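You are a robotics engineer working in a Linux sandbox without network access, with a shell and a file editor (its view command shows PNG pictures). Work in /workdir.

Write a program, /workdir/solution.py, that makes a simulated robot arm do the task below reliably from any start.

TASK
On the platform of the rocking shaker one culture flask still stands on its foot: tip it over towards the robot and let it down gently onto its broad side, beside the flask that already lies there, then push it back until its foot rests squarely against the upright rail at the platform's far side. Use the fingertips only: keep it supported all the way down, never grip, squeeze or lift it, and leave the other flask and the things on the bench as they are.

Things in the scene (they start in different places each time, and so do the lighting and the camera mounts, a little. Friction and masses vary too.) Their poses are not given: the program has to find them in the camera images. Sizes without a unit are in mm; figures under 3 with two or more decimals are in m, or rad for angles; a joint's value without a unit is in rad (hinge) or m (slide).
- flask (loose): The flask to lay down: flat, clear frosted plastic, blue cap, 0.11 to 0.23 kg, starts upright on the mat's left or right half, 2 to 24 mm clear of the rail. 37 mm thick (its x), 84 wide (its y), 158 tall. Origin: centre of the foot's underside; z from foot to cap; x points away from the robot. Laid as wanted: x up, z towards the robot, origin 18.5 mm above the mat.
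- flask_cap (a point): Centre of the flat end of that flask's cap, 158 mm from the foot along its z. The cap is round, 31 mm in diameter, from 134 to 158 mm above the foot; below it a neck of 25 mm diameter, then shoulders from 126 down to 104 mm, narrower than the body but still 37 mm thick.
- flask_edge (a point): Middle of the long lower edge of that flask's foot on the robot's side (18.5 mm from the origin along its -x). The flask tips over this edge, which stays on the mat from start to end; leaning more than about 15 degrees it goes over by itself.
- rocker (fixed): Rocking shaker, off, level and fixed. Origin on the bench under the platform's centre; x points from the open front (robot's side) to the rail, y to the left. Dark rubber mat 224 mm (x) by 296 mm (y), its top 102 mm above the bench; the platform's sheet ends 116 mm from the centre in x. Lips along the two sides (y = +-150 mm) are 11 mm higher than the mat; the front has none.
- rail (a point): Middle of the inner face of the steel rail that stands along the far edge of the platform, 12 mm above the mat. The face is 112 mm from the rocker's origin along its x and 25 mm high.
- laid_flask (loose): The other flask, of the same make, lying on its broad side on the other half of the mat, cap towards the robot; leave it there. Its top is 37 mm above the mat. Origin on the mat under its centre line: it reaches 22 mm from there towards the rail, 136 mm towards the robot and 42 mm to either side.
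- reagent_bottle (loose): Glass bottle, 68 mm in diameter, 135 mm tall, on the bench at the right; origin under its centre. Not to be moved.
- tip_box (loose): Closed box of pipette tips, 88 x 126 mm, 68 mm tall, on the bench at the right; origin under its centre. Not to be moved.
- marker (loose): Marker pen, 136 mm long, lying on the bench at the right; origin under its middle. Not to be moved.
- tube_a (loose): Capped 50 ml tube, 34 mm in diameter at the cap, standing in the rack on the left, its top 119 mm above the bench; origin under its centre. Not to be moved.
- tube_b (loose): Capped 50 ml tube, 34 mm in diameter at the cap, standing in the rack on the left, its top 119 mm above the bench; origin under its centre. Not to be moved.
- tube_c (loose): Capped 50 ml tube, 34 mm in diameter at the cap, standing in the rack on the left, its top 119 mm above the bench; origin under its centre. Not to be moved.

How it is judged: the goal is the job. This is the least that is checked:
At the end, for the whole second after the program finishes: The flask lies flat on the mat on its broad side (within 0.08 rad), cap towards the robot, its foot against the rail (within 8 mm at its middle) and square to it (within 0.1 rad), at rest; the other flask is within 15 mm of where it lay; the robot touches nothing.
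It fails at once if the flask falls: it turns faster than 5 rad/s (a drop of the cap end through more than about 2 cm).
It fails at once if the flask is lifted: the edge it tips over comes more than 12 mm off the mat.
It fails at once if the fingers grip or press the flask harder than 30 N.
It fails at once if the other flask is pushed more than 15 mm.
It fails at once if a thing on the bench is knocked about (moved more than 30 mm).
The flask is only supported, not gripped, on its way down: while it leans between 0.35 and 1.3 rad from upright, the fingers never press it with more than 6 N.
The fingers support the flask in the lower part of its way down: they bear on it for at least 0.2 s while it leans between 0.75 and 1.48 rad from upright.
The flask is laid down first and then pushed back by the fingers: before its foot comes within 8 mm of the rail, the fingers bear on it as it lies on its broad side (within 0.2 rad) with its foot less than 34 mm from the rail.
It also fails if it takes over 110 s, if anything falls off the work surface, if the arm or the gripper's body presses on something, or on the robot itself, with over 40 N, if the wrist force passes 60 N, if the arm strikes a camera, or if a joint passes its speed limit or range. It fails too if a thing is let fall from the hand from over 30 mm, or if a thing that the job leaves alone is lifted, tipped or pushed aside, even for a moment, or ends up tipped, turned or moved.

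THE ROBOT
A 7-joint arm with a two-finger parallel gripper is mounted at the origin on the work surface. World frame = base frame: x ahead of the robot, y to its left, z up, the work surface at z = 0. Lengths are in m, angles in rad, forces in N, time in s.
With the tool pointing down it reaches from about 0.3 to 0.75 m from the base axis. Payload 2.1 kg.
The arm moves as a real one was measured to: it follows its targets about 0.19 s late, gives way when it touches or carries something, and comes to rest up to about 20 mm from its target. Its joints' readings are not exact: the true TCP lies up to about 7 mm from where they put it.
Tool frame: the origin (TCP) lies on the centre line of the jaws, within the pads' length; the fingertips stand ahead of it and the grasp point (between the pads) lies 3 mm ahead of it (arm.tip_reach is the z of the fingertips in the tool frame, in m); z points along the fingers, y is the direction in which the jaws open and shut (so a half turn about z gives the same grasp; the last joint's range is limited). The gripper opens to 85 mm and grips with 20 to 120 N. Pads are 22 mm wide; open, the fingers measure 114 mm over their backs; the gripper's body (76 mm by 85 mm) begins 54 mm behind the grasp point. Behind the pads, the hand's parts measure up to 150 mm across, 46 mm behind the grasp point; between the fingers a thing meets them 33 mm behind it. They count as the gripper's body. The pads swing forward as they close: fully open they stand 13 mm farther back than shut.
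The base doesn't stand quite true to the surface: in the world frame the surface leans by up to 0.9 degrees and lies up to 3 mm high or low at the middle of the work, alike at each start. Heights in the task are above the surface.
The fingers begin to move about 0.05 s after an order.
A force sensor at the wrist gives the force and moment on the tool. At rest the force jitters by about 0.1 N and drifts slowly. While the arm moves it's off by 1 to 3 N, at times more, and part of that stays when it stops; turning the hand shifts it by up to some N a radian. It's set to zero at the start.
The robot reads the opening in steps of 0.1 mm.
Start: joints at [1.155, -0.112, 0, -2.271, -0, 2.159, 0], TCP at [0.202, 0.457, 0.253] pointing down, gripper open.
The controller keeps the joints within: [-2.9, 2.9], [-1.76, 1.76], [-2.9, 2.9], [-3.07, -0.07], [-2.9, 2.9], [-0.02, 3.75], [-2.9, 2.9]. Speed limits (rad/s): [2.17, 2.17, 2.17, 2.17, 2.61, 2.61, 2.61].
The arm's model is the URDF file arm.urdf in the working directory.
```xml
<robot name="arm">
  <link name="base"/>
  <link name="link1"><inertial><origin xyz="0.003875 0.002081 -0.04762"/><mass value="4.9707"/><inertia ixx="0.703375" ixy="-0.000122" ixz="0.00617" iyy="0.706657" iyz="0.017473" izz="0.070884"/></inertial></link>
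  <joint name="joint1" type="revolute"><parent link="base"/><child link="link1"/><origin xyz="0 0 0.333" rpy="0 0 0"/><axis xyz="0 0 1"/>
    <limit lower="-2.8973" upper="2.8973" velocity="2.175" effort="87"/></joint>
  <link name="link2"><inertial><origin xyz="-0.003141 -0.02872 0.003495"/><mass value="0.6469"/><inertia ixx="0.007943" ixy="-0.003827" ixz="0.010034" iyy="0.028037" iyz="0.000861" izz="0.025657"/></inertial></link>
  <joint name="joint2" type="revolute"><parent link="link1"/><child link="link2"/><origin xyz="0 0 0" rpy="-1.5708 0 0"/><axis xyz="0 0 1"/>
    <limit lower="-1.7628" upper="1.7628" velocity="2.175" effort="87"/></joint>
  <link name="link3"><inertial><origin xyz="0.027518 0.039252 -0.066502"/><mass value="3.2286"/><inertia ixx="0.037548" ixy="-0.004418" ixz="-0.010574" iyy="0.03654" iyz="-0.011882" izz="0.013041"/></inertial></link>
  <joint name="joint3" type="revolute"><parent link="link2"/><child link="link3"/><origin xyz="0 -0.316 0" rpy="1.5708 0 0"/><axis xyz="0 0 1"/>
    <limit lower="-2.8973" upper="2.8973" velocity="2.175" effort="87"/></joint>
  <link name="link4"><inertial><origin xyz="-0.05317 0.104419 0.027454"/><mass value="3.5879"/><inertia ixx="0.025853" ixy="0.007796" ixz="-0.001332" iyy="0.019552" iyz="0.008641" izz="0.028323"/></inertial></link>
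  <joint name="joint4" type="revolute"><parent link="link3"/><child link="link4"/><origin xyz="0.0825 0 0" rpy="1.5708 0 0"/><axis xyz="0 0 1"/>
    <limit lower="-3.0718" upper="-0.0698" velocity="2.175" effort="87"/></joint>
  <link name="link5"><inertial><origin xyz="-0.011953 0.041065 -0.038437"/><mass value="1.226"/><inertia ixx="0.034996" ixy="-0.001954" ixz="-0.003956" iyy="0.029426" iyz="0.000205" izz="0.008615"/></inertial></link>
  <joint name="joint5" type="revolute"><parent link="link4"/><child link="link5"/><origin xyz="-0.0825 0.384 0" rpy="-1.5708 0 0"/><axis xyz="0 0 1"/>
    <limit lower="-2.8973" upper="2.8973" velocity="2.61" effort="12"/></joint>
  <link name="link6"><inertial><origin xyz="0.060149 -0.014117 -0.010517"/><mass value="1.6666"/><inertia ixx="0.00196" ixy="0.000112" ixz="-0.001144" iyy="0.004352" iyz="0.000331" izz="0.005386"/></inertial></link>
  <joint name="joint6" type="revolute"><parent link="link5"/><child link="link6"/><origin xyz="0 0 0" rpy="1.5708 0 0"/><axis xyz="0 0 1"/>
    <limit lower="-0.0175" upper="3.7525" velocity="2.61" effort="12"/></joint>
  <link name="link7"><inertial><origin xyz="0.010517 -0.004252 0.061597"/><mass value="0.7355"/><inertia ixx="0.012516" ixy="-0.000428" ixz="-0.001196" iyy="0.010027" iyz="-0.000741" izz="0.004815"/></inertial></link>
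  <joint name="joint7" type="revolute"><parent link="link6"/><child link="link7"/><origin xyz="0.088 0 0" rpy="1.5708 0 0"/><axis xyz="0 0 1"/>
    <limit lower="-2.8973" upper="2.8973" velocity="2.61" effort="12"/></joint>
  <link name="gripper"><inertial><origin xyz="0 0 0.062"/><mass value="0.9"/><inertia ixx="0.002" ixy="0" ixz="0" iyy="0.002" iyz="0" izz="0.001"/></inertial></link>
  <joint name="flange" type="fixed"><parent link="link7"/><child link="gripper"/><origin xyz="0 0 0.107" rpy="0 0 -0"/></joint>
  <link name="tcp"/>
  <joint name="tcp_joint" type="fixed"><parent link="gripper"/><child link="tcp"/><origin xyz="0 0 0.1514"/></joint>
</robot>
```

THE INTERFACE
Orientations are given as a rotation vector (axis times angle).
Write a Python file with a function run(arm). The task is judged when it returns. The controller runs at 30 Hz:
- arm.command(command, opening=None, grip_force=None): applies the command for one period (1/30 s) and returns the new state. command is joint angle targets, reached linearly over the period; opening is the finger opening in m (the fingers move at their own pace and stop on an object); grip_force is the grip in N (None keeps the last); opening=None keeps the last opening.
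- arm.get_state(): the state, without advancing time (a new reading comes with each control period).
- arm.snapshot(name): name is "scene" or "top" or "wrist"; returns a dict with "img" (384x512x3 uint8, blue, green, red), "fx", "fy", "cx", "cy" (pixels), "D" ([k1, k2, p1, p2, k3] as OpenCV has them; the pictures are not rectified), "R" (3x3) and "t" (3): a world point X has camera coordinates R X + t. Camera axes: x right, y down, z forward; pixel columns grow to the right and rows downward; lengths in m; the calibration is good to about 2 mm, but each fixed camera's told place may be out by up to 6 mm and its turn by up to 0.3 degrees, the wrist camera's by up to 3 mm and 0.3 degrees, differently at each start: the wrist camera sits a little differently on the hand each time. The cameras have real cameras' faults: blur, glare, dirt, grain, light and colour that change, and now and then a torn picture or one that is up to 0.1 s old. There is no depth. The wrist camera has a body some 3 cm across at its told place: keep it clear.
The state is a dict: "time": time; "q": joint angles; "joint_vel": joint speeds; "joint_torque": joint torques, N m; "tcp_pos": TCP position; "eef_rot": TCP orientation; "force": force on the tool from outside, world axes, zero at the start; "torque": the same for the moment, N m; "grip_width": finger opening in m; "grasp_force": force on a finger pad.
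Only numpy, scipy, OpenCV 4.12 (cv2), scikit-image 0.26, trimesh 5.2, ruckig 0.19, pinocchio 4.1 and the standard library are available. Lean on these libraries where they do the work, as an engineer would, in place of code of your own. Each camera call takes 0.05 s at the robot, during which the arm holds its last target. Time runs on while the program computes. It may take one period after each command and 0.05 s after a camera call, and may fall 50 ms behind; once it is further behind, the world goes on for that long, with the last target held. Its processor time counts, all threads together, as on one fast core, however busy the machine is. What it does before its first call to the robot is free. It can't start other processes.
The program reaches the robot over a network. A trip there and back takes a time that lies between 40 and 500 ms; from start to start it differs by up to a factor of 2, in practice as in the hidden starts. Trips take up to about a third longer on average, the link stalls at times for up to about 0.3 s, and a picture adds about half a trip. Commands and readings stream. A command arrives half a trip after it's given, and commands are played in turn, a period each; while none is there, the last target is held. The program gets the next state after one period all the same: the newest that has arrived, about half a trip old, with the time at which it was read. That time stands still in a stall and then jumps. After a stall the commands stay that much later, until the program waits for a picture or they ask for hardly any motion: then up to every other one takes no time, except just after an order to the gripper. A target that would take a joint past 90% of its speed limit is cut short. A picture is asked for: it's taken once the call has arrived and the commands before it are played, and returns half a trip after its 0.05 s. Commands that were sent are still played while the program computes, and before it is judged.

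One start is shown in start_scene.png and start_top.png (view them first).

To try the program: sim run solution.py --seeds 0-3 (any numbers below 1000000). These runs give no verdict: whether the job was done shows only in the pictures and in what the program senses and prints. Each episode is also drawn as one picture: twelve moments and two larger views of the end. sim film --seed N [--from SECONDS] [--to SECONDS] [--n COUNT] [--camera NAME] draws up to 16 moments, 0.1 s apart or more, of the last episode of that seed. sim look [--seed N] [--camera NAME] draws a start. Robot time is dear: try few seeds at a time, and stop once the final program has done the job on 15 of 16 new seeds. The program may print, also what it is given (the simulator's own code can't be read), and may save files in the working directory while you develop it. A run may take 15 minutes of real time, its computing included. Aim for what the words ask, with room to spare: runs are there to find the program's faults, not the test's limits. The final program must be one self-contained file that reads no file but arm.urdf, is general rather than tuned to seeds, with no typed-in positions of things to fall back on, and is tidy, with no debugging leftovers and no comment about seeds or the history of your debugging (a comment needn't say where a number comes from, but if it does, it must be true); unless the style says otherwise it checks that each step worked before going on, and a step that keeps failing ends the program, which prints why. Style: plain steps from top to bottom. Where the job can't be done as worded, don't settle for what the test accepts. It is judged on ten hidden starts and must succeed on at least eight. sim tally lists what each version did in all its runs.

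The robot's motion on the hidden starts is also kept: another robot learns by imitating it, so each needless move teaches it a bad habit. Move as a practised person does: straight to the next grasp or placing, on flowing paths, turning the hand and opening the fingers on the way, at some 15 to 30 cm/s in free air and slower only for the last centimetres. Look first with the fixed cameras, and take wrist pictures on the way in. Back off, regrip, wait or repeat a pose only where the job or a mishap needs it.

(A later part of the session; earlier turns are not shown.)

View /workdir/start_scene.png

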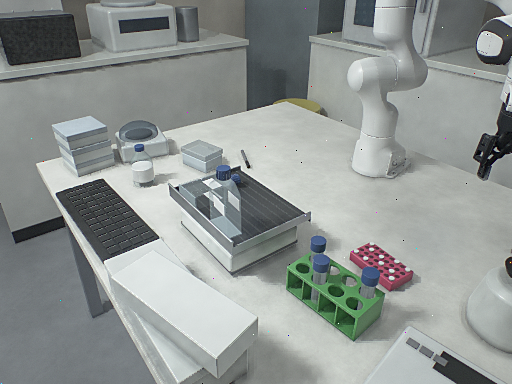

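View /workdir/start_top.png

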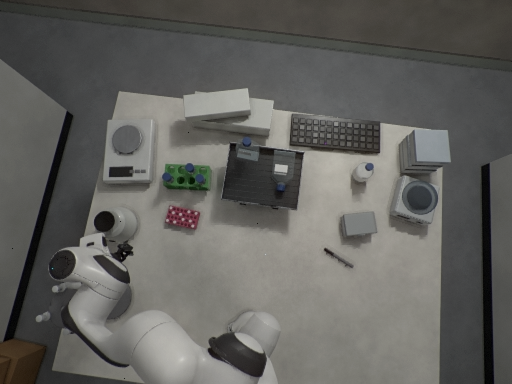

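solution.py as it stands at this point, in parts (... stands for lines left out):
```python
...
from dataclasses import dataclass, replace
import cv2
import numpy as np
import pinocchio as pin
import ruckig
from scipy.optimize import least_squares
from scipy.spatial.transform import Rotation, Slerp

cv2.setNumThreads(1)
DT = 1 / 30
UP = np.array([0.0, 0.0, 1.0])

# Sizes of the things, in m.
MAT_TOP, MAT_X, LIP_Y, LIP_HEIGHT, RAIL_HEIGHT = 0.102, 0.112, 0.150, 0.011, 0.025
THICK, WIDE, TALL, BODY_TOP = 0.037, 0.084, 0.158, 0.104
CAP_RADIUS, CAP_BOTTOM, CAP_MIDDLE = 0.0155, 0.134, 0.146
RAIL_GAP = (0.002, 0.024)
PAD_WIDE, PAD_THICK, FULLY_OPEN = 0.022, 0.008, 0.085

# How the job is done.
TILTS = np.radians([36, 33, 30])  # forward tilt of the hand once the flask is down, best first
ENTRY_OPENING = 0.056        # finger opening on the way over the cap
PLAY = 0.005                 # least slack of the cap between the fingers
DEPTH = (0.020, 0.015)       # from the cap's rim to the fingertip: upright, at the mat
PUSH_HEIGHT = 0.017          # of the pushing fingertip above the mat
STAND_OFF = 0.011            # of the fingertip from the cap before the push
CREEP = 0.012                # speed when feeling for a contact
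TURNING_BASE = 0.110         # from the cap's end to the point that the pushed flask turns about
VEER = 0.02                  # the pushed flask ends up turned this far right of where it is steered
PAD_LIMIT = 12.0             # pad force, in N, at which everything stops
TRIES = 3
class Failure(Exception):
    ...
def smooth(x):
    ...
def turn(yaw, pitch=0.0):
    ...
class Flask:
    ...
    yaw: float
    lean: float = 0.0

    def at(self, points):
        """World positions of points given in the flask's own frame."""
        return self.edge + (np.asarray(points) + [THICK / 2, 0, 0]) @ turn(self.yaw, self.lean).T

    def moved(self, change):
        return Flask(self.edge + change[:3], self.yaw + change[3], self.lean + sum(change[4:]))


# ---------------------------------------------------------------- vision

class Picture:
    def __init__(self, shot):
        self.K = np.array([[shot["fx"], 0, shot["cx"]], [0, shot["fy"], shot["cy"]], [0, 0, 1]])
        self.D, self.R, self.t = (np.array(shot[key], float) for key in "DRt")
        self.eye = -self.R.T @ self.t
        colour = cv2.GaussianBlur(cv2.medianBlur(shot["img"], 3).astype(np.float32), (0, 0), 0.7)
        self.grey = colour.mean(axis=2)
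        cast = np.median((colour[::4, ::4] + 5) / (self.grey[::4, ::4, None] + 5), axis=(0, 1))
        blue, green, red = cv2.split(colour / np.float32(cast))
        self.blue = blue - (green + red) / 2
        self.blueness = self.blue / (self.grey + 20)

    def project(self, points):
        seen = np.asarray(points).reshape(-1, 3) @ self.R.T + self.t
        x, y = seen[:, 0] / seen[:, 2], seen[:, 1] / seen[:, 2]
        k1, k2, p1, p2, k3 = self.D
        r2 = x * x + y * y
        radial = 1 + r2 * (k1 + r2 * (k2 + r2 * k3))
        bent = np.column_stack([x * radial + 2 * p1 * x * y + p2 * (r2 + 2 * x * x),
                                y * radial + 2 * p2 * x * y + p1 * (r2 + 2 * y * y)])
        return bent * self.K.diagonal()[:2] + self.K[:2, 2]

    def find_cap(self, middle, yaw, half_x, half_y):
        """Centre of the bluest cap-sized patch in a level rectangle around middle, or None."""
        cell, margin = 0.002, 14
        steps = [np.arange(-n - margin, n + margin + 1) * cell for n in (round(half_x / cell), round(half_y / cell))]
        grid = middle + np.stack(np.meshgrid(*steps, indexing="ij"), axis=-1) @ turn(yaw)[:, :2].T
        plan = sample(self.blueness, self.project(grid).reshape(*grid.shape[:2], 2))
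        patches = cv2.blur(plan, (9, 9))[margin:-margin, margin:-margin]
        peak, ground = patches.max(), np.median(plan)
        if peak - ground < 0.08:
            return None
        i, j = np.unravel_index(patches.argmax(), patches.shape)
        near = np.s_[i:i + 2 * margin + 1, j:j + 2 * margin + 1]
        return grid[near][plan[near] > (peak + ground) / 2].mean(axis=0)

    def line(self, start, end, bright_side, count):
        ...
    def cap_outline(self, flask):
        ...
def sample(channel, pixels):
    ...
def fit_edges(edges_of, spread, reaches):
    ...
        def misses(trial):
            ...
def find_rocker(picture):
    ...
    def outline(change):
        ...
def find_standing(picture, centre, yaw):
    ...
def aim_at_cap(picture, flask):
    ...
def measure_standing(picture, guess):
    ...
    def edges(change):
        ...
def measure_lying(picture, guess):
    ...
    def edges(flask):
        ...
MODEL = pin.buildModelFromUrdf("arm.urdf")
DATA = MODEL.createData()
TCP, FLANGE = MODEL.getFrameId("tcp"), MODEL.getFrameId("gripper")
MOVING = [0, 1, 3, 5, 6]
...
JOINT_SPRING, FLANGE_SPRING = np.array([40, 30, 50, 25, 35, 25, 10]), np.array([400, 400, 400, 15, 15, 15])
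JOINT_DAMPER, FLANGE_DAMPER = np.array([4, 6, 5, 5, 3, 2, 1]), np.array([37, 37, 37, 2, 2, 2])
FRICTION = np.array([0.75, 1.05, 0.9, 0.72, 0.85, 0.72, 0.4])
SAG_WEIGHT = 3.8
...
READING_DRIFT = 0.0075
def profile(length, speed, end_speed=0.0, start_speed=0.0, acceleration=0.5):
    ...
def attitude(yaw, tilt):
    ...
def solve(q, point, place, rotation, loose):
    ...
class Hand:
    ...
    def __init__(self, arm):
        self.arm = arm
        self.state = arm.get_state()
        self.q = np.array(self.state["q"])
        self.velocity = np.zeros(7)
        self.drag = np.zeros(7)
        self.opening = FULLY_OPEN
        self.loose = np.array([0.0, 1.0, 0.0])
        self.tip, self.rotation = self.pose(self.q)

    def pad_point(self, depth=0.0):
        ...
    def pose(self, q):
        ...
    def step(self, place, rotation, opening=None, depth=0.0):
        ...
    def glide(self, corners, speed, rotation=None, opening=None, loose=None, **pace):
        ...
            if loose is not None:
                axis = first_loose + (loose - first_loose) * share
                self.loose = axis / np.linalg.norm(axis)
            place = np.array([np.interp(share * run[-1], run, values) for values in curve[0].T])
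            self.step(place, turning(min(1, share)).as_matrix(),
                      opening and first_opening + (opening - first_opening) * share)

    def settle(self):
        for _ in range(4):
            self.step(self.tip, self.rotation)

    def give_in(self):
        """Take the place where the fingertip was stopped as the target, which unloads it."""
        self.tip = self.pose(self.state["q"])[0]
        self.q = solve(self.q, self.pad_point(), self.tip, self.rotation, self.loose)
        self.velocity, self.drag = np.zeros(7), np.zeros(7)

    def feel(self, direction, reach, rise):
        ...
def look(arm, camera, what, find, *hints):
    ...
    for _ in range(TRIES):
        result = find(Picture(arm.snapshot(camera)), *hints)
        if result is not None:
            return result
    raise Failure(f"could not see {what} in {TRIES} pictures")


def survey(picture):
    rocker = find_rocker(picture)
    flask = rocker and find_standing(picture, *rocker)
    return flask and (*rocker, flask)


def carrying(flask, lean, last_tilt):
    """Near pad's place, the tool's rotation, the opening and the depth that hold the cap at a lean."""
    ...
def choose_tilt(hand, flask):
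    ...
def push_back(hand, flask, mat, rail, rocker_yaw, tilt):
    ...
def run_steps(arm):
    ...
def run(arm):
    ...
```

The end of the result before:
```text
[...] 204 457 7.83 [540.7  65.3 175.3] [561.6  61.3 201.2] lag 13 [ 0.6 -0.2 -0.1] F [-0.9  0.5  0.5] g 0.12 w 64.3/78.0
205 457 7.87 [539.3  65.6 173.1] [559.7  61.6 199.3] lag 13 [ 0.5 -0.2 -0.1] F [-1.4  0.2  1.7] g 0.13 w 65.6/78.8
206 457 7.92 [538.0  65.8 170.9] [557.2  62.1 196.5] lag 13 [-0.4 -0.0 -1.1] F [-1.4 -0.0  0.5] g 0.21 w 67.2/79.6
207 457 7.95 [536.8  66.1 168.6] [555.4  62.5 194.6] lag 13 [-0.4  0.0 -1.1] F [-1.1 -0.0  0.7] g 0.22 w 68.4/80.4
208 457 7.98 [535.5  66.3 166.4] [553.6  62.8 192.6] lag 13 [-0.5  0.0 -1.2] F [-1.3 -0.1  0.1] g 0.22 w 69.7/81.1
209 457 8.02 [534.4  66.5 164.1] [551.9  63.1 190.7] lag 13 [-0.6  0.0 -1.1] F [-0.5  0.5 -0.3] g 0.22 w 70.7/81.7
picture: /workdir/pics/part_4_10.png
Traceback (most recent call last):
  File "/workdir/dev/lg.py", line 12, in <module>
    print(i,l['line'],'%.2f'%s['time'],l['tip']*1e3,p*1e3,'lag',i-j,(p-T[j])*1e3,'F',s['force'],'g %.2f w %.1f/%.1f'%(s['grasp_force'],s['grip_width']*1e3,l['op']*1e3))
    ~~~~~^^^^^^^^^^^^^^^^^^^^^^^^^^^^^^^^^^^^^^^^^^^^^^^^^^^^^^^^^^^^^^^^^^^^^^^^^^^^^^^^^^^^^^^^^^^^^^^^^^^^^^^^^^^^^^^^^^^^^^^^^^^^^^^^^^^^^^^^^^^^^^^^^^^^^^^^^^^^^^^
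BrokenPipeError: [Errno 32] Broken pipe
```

```bash
cd /workdir; python3 - <<'E'
s=open('solution.py').read()
def rep(a,b):
    global s
    assert s.count(a)==1,a
    s=s.replace(a,b)
a=s.index("        seen = np.asarray(points)");b=s.index("    def find_cap")
s=s[:a]+'''        points = np.asarray(points, float).reshape(-1, 3)
        return cv2.projectPoints(points, self.rvec, self.t, self.K, self.D)[0][:, 0]

'''+s[b:]
rep('''        self.D, self.R, self.t = (np.array(shot[key], float) for key in "DRt")
        self.eye = -self.R.T @ self.t
''','''        self.D, R, self.t = (np.array(shot[key], float) for key in "DRt")
        self.rvec, self.eye = cv2.Rodrigues(R)[0], -R.T @ self.t
''')
rep('''class Picture:
''','''class Picture:
    """A camera picture with its calibration, as brightness and as white-balanced blue."""

''')
rep('''    def moved(self, change):
''','''    def moved(self, change):
        """The flask after a change of x, y, z, yaw and, if given, lean."""
''')
rep('''def survey(picture):
''','''def survey(picture):
    """The rocker's centre and yaw and the upright flask, or None."""
''')
rep("        self.drag = np.zeros(7)\n","        self.drag = np.zeros(7)  # which way each joint last moved, from -1 to 1\n")
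rep('''    def settle(self):
''','''    def settle(self):
        """Let the arm come to rest, so that a picture matches the pose told with it."""
''')
rep("TILTS = np.radians([36, 33, 30])  # forward tilt of the hand once the flask is down, best first\n","")
rep("TRIES = 3\n","TRIES = 3\nTILTS = np.radians([36, 33, 30])  # forward tilt of the hand once the flask is down, best first\n")
rep("# Sizes of the things, in m.","# Sizes of the rocker, the flask and the finger pads, in m.")
open('solution.py','w').write(s)
E
OMP_NUM_THREADS=1 python3 - <<'E'
import sys,pickle,time;sys.path.insert(0,'.');import solution as S
d=pickle.load(open('data/r2055.pkl','rb'))
t=time.process_time();r=S.survey(S.Picture(d['pics'][0][2]));t1=time.process_time();f=S.measure_standing(S.Picture(d['pics'][1][2]),r[2]);print(r,f,t1-t,time.process_time()-t1)
E
awk 'length>120' solution.py; sim run solution.py --seeds 100-107
```

```text
(array([ 0.61489774, -0.02360094,  0.102     ]), np.float64(0.13323213912654724), Flask(edge=array([0.66641441, 0.05852584, 0.102     ]), yaw=np.float64(0.13323213912654724), lean=0.0)) Flask(edge=array([0.65920178, 0.04747723, 0.10650325]), yaw=np.float64(0.22227053336986186), lean=0.0) 0.04527939999999997 0.02303717999999999
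seed 100: ran (17.9 s)
  peaks (forces smoothed over 0.04 s; joint_speed as a share of its limit): {'wrist_N': 12.95, 'joint_speed': 0.37}
  printed:
    Done: the flask lies against the rail, 0.029 rad from square.
seed 101: ran (18.14 s)
  peaks (forces smoothed over 0.04 s; joint_speed as a share of its limit): {'wrist_N': 8.81, 'joint_speed': 0.37}
  printed:
    Done: the flask lies against the rail, 0.002 rad from square.
seed 102: ran (17.26 s)
  peaks (forces smoothed over 0.04 s; joint_speed as a share of its limit): {'wrist_N': 10.24, 'joint_speed': 0.32}
  printed:
    Done: the flask lies against the rail, 0.039 rad from square.
seed 103: ran (17.68 s)
  peaks (forces smoothed over 0.04 s; joint_speed as a share of its limit): {'wrist_N': 8.7, 'joint_speed': 0.35}
  printed:
    Done: the flask lies against the rail, 0.006 rad from square.
seed 104: ran (17.11 s)
  peaks (forces smoothed over 0.04 s; joint_speed as a share of its limit): {'wrist_N': 10.87, 'joint_speed': 0.36}
  printed:
    Done: the flask lies against the rail, 0.021 rad from square.
seed 105: ran (18.49 s)
  peaks (forces smoothed over 0.04 s; joint_speed as a share of its limit): {'wrist_N': 12.39, 'joint_speed': 0.34}
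  printed:
    Done: the flask lies against the rail, 0.001 rad from square.
seed 106: ran (17.44 s)
  peaks (forces smoothed over 0.04 s; joint_speed as a share of its limit): {'wrist_N': 11.39, 'joint_speed': 0.36}
  printed:
    Done: the flask lies against the rail, 0.002 rad from square.
seed 107: ran (18.81 s)
  peaks (forces smoothed over 0.04 s; joint_speed as a share of its limit): {'wrist_N': 11.22, 'joint_speed': 0.34}
  printed:
    Done: the flask lies against the rail, 0.006 rad from square.
seed 100 drawn, picture: /workdir/pics/film_29_100.png
seed 101 drawn, picture: /workdir/pics/film_29_101.png
seed 102 drawn, picture: /workdir/pics/film_29_102.png
seed 103 drawn, picture: /workdir/pics/film_29_103.png
seed 104 drawn, picture: /workdir/pics/film_29_104.png
seed 105 drawn, picture: /workdir/pics/film_29_105.png
seed 106 drawn, picture: /workdir/pics/film_29_106.png
seed 107 drawn, picture: /workdir/pics/film_29_107.png
8 run
```

```bash
cd /workdir; sim run solution.py --seeds 108-115 | tee dev/last.txt; python3 - <<'E'
import cv2,glob,numpy as np
for name,rng in(('e1',range(100,108)),('e2',range(108,116))):
    ims=[]
    for s in rng:
        im=cv2.imread(glob.glob(f'pics/film_*_{s}.png')[0]);w=im[675:1125,130:600];t=cv2.resize(im[750:960,790:1010],(470,450),interpolation=cv2.INTER_CUBIC)
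        x=np.hstack([w,t]);cv2.putText(x,str(s),(5,25),0,.9,(0,255,255),2);ims.append(x)
    cv2.imwrite(f'pics/{name}.png',np.vstack([np.hstack(ims[i:i+2]) for i in range(0,8,2)]))
E
sim tally | tail -8
```

View /workdir/pics/e1.png

View /workdir/pics/e2.png

```text
seed 108: ran (17.78 s, 0.08 s of it while the program computed)
  peaks (forces smoothed over 0.04 s; joint_speed as a share of its limit): {'wrist_N': 10.59, 'joint_speed': 0.34}
  printed:
    Done: the flask lies against the rail, 0.030 rad from square.
seed 109: ran (17.63 s)
  peaks (forces smoothed over 0.04 s; joint_speed as a share of its limit): {'wrist_N': 10.72, 'joint_speed': 0.33}
  printed:
    Done: the flask lies against the rail, 0.012 rad from square.
seed 110: ran (17.36 s)
  peaks (forces smoothed over 0.04 s; joint_speed as a share of its limit): {'wrist_N': 12.4, 'joint_speed': 0.34}
  printed:
    Done: the flask lies against the rail, 0.035 rad from square.
seed 111: ran (17.34 s)
  peaks (forces smoothed over 0.04 s; joint_speed as a share of its limit): {'wrist_N': 7.94, 'joint_speed': 0.32}
  printed:
    Done: the flask lies against the rail, 0.004 rad from square.
seed 112: ran (12.97 s, 0.23 s of it while the program computed)
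  peaks (forces smoothed over 0.04 s; joint_speed as a share of its limit): {'wrist_N': 5.67, 'joint_speed': 0.32}
  printed:
    Stopped: could not see the flask lying on the mat in 3 pictures
seed 113: ran (18.77 s)
  peaks (forces smoothed over 0.04 s; joint_speed as a share of its limit): {'wrist_N': 11.65, 'joint_speed': 0.32}
  printed:
    Done: the flask lies against the rail, 0.004 rad from square.
seed 114: ran (18.16 s)
  peaks (forces smoothed over 0.04 s; joint_speed as a share of its limit): {'wrist_N': 11.51, 'joint_speed': 0.33}
  printed:
    Done: the flask lies against the rail, 0.003 rad from square.
seed 115: ran (18.24 s, 0.07 s of it while the program computed)
  peaks (forces smoothed over 0.04 s; joint_speed as a share of its limit): {'wrist_N': 12.67, 'joint_speed': 0.35}
  printed:
    Done: the flask lies against the rail, 0.006 rad from square.
seed 108 drawn, picture: /workdir/pics/film_37_108.png
seed 109 drawn, picture: /workdir/pics/film_37_109.png
seed 110 drawn, picture: /workdir/pics/film_37_110.png
seed 111 drawn, picture: /workdir/pics/film_37_111.png
seed 112 drawn, picture: /workdir/pics/film_37_112.png
seed 113 drawn, picture: /workdir/pics/film_37_113.png
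seed 114 drawn, picture: /workdir/pics/film_37_114.png
seed 115 drawn, picture: /workdir/pics/film_37_115.png
8 run
version 2, dev/grab2.py: 2 runs, on seeds 0-1; peak wrist force 2 N, highest fall 0 mm, largest shift of a thing to be left alone 0 mm
version 3, dev/try.py: 2 runs, on seeds 0-1; peak wrist force 16 N, highest fall 0 mm, largest shift of a thing to be left alone 0 mm
version 4, dev/try.py: 4 runs, on seeds 1-4; peak wrist force 12 N, highest fall 0 mm, largest shift of a thing to be left alone 0 mm
version 5, dev/try.py: 6 runs, on seeds 5-10; peak wrist force 13 N, highest fall 0 mm, largest shift of a thing to be left alone 0 mm
version 6, dev/try.py: 4 runs, on seeds 2,7,9-10; peak wrist force 12 N, highest fall 0 mm, largest shift of a thing to be left alone 0 mm
version 7, dev/retry.py: 1 runs, on seeds 8; peak wrist force 11 N, highest fall 0 mm, largest shift of a thing to be left alone 0 mm
version 8, dev/retry.py: 1 runs, on seeds 8; peak wrist force 13 N, highest fall 0 mm, largest shift of a thing to be left alone 0 mm
version 9, solution.py as it stands: 16 runs, on seeds 100-115; peak wrist force 13 N, highest fall 0 mm, largest shift of a thing to be left alone 0 mm
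```

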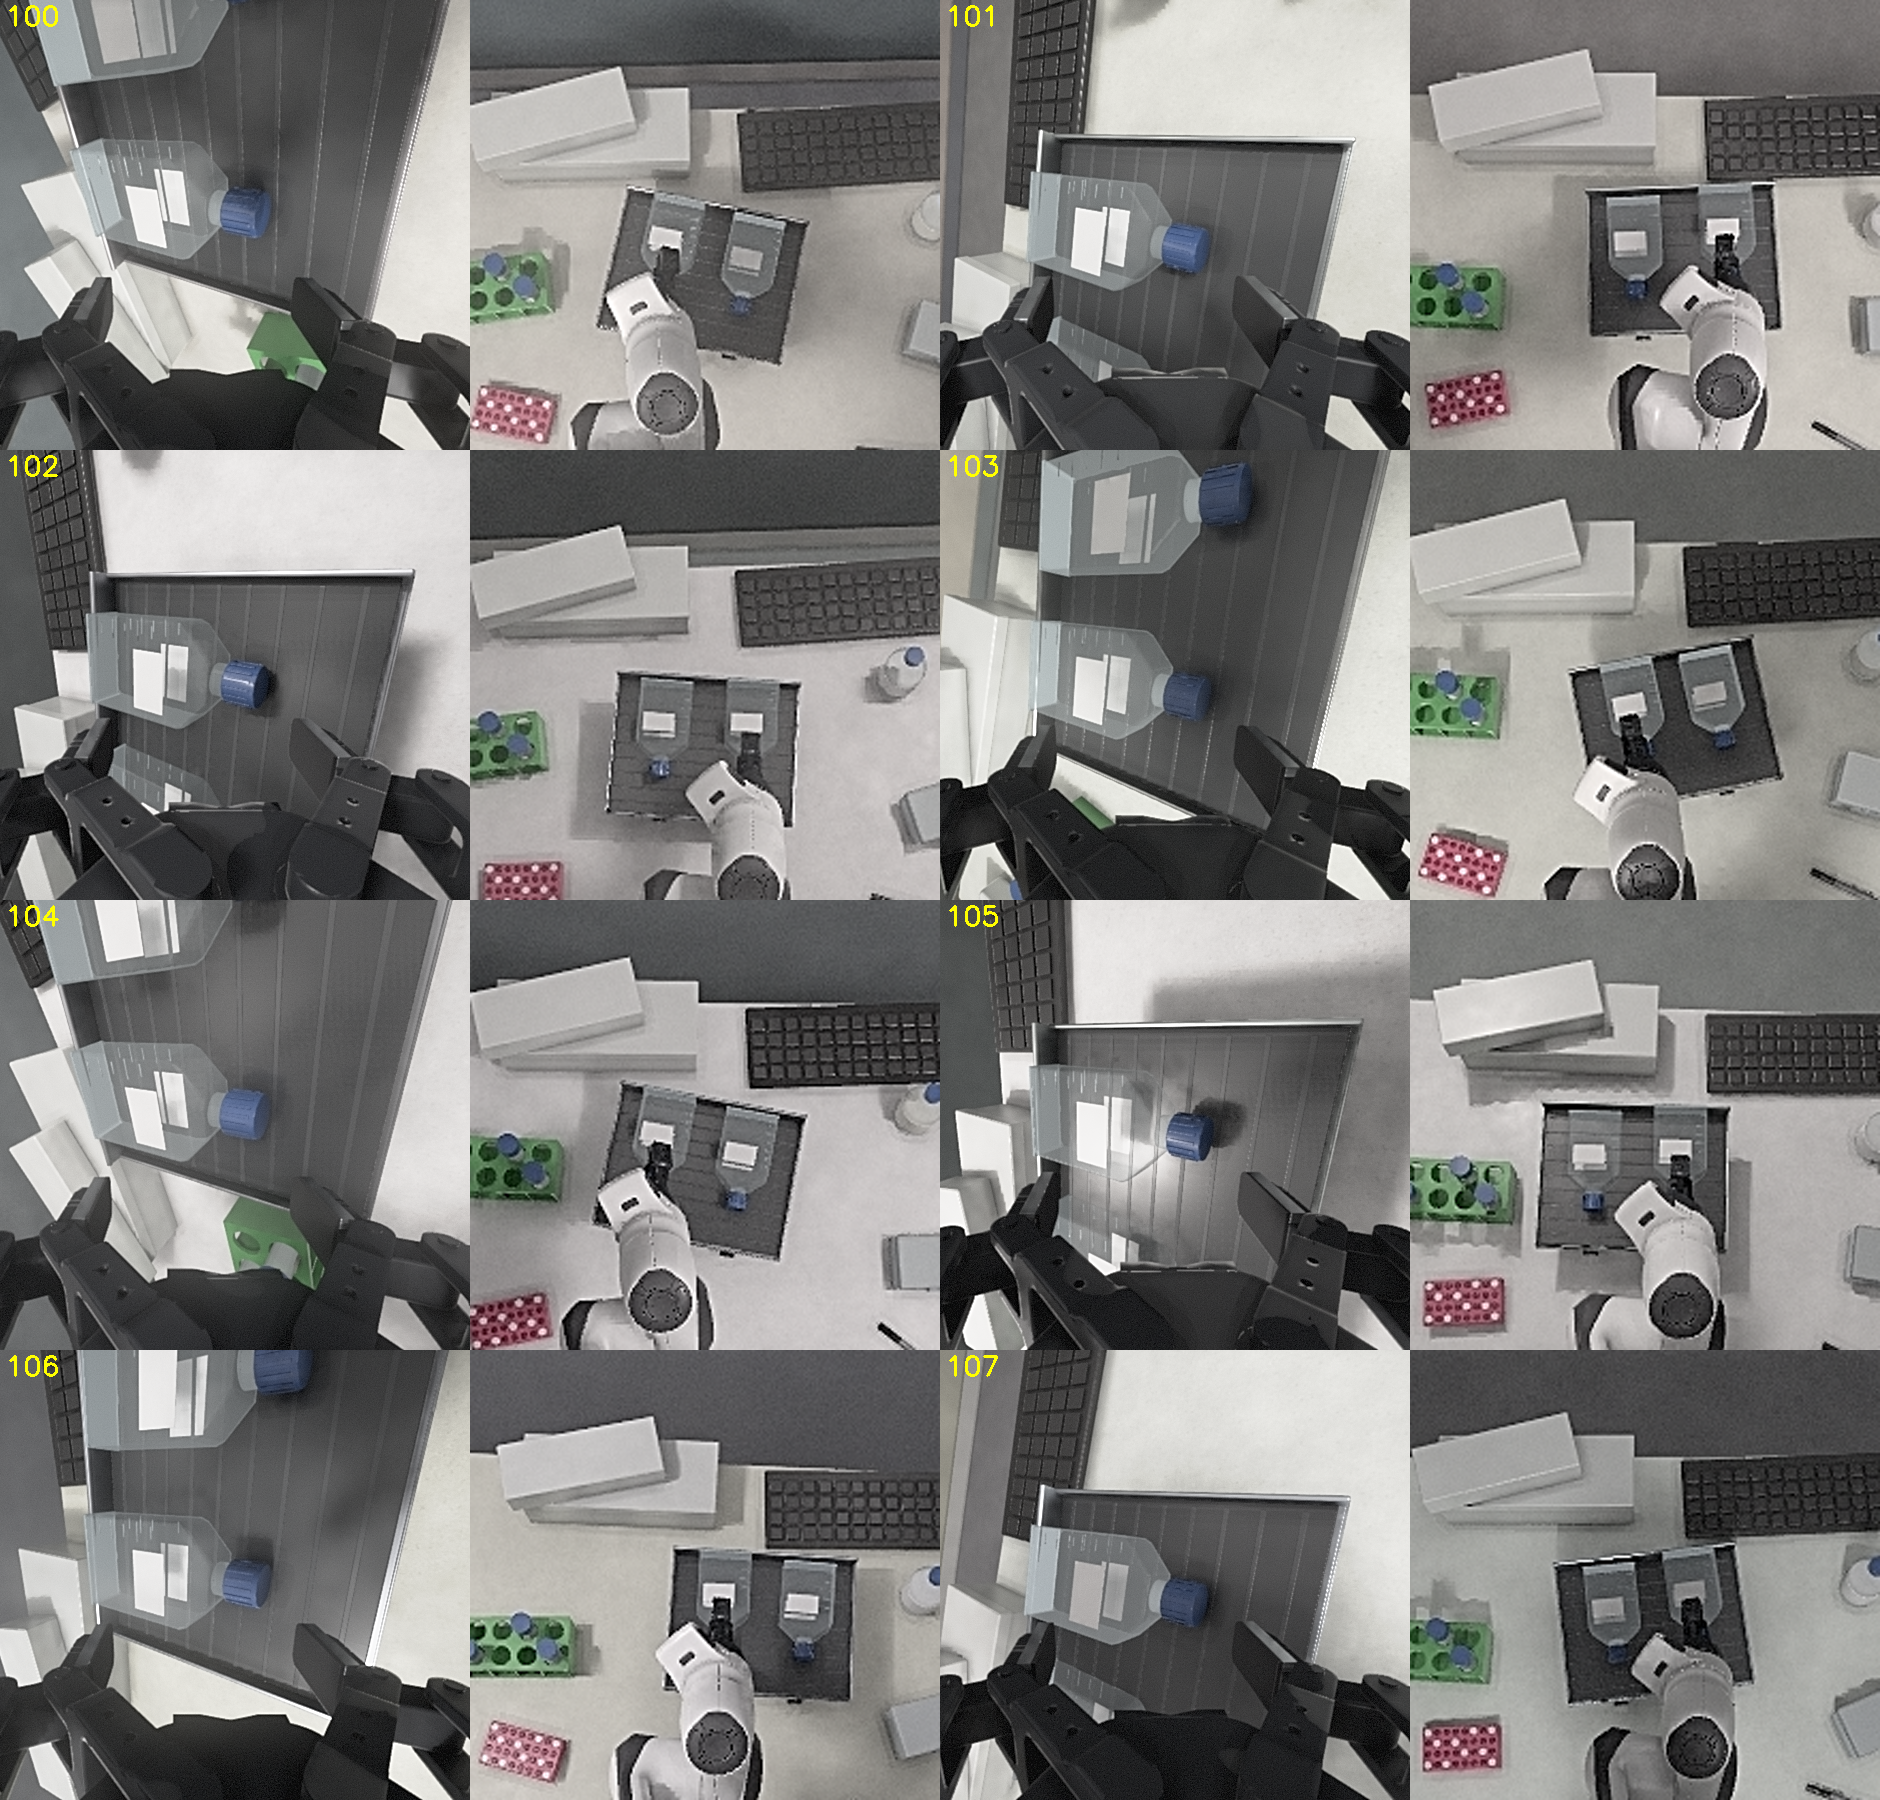

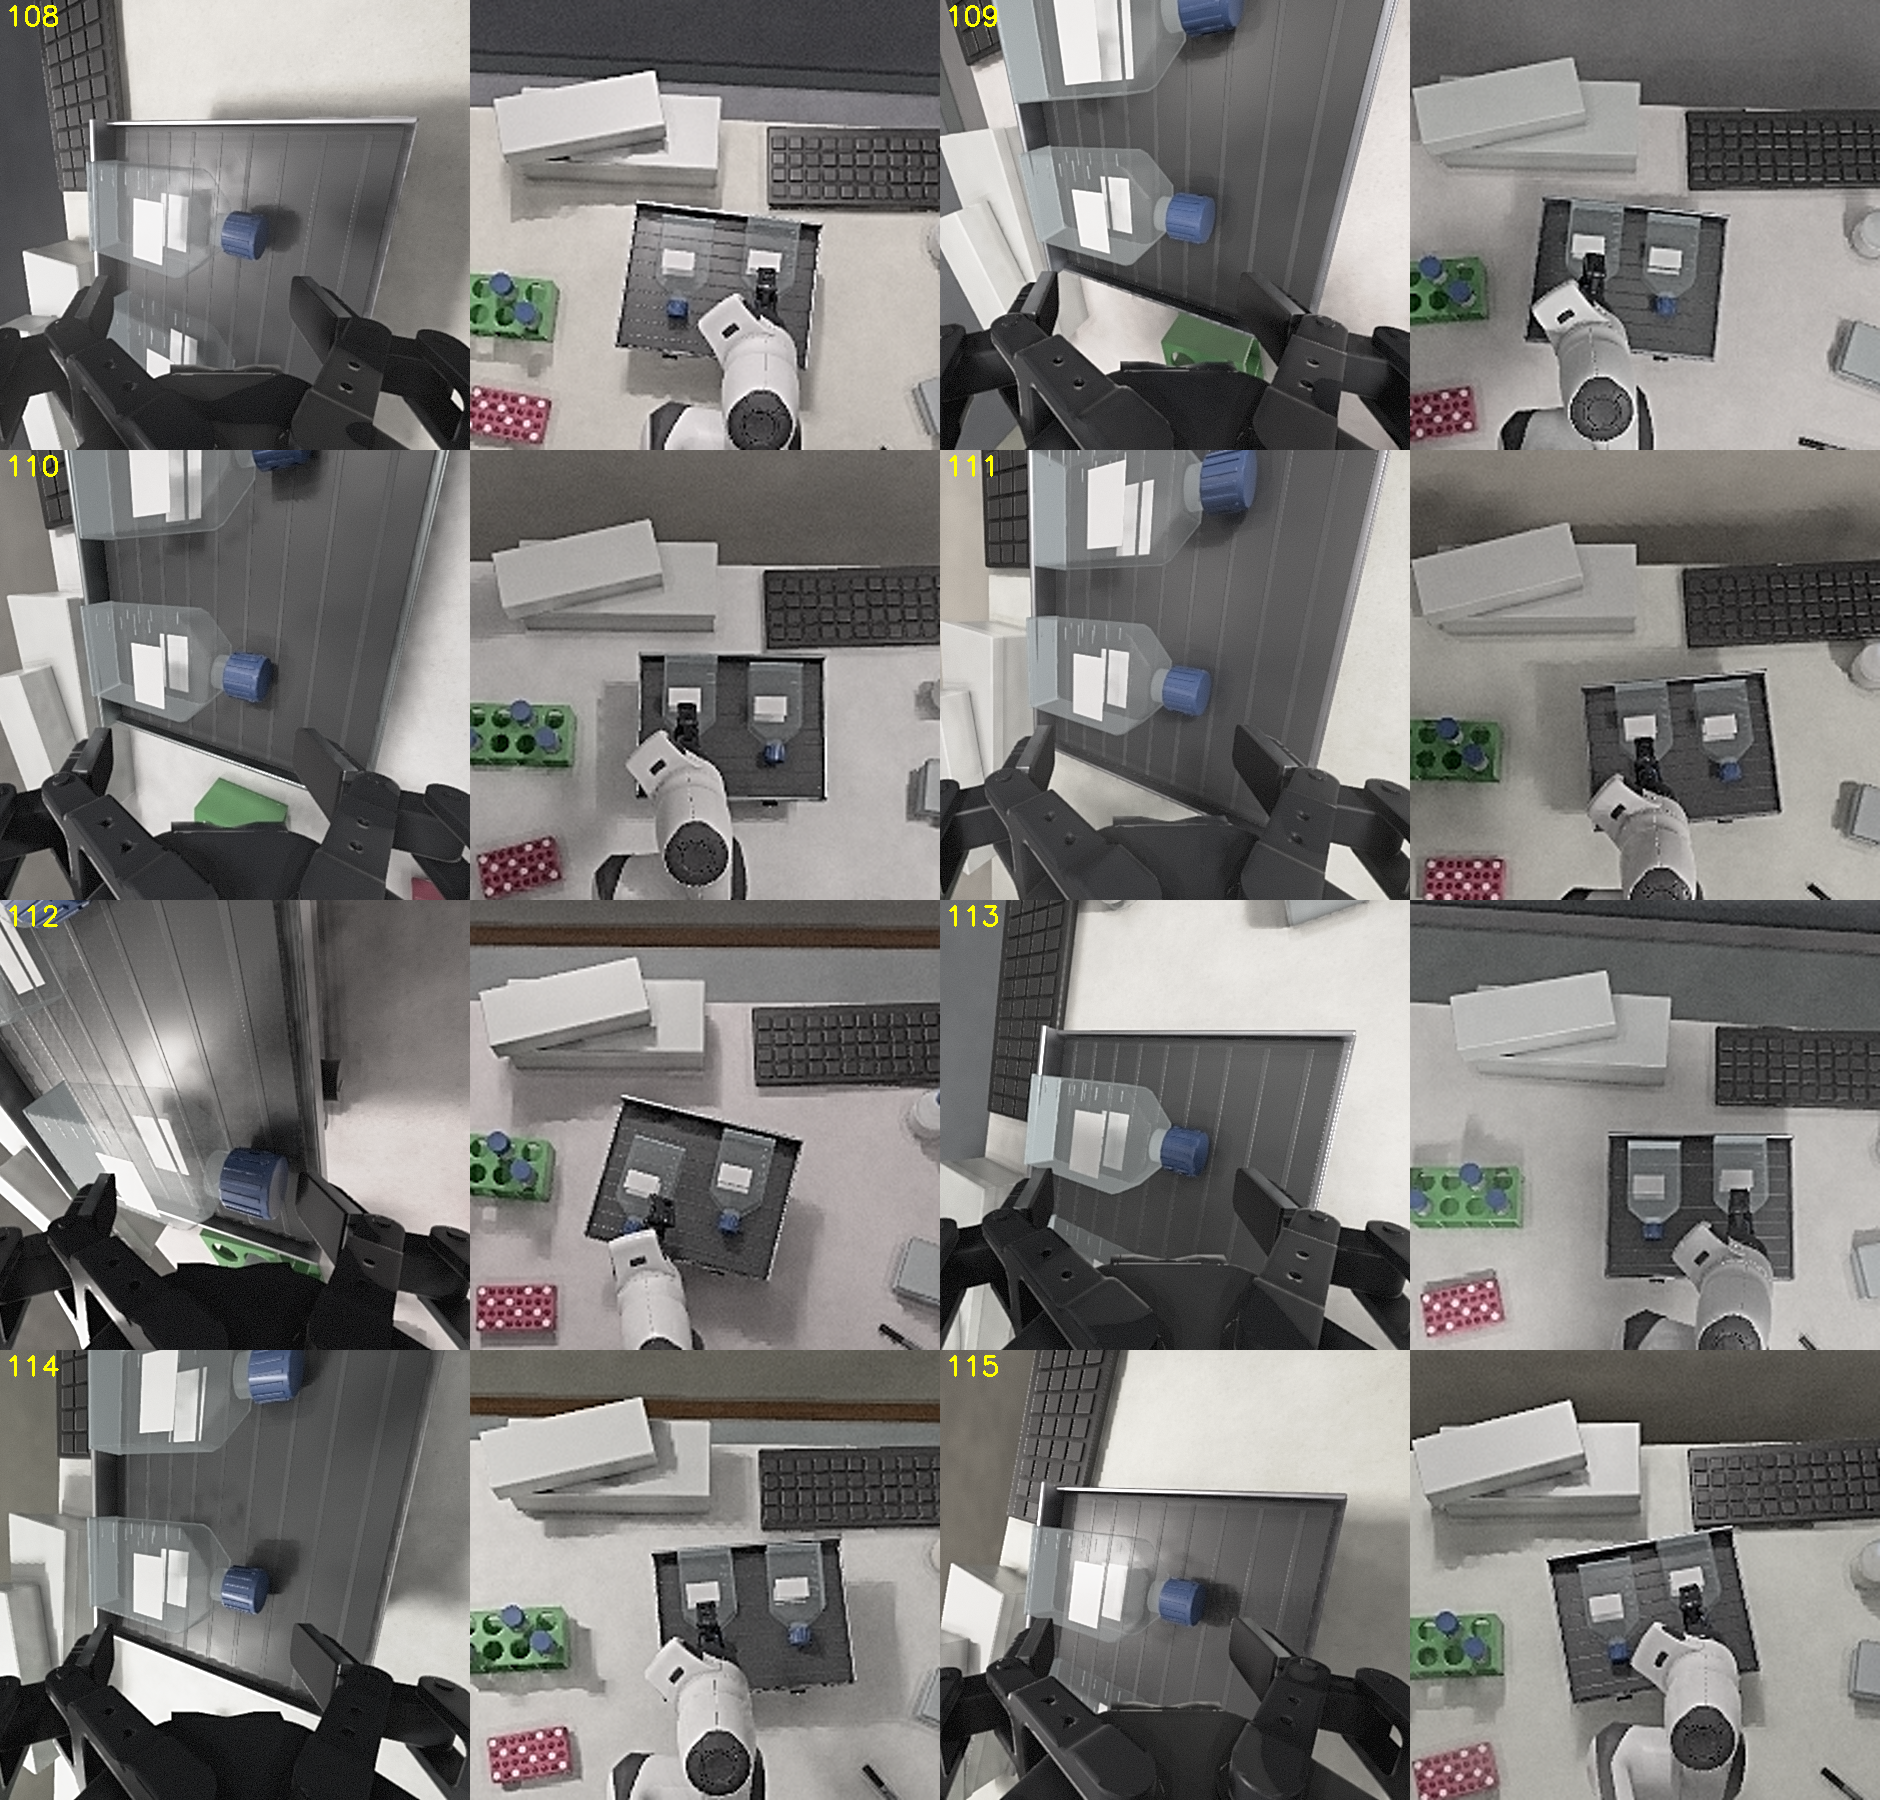

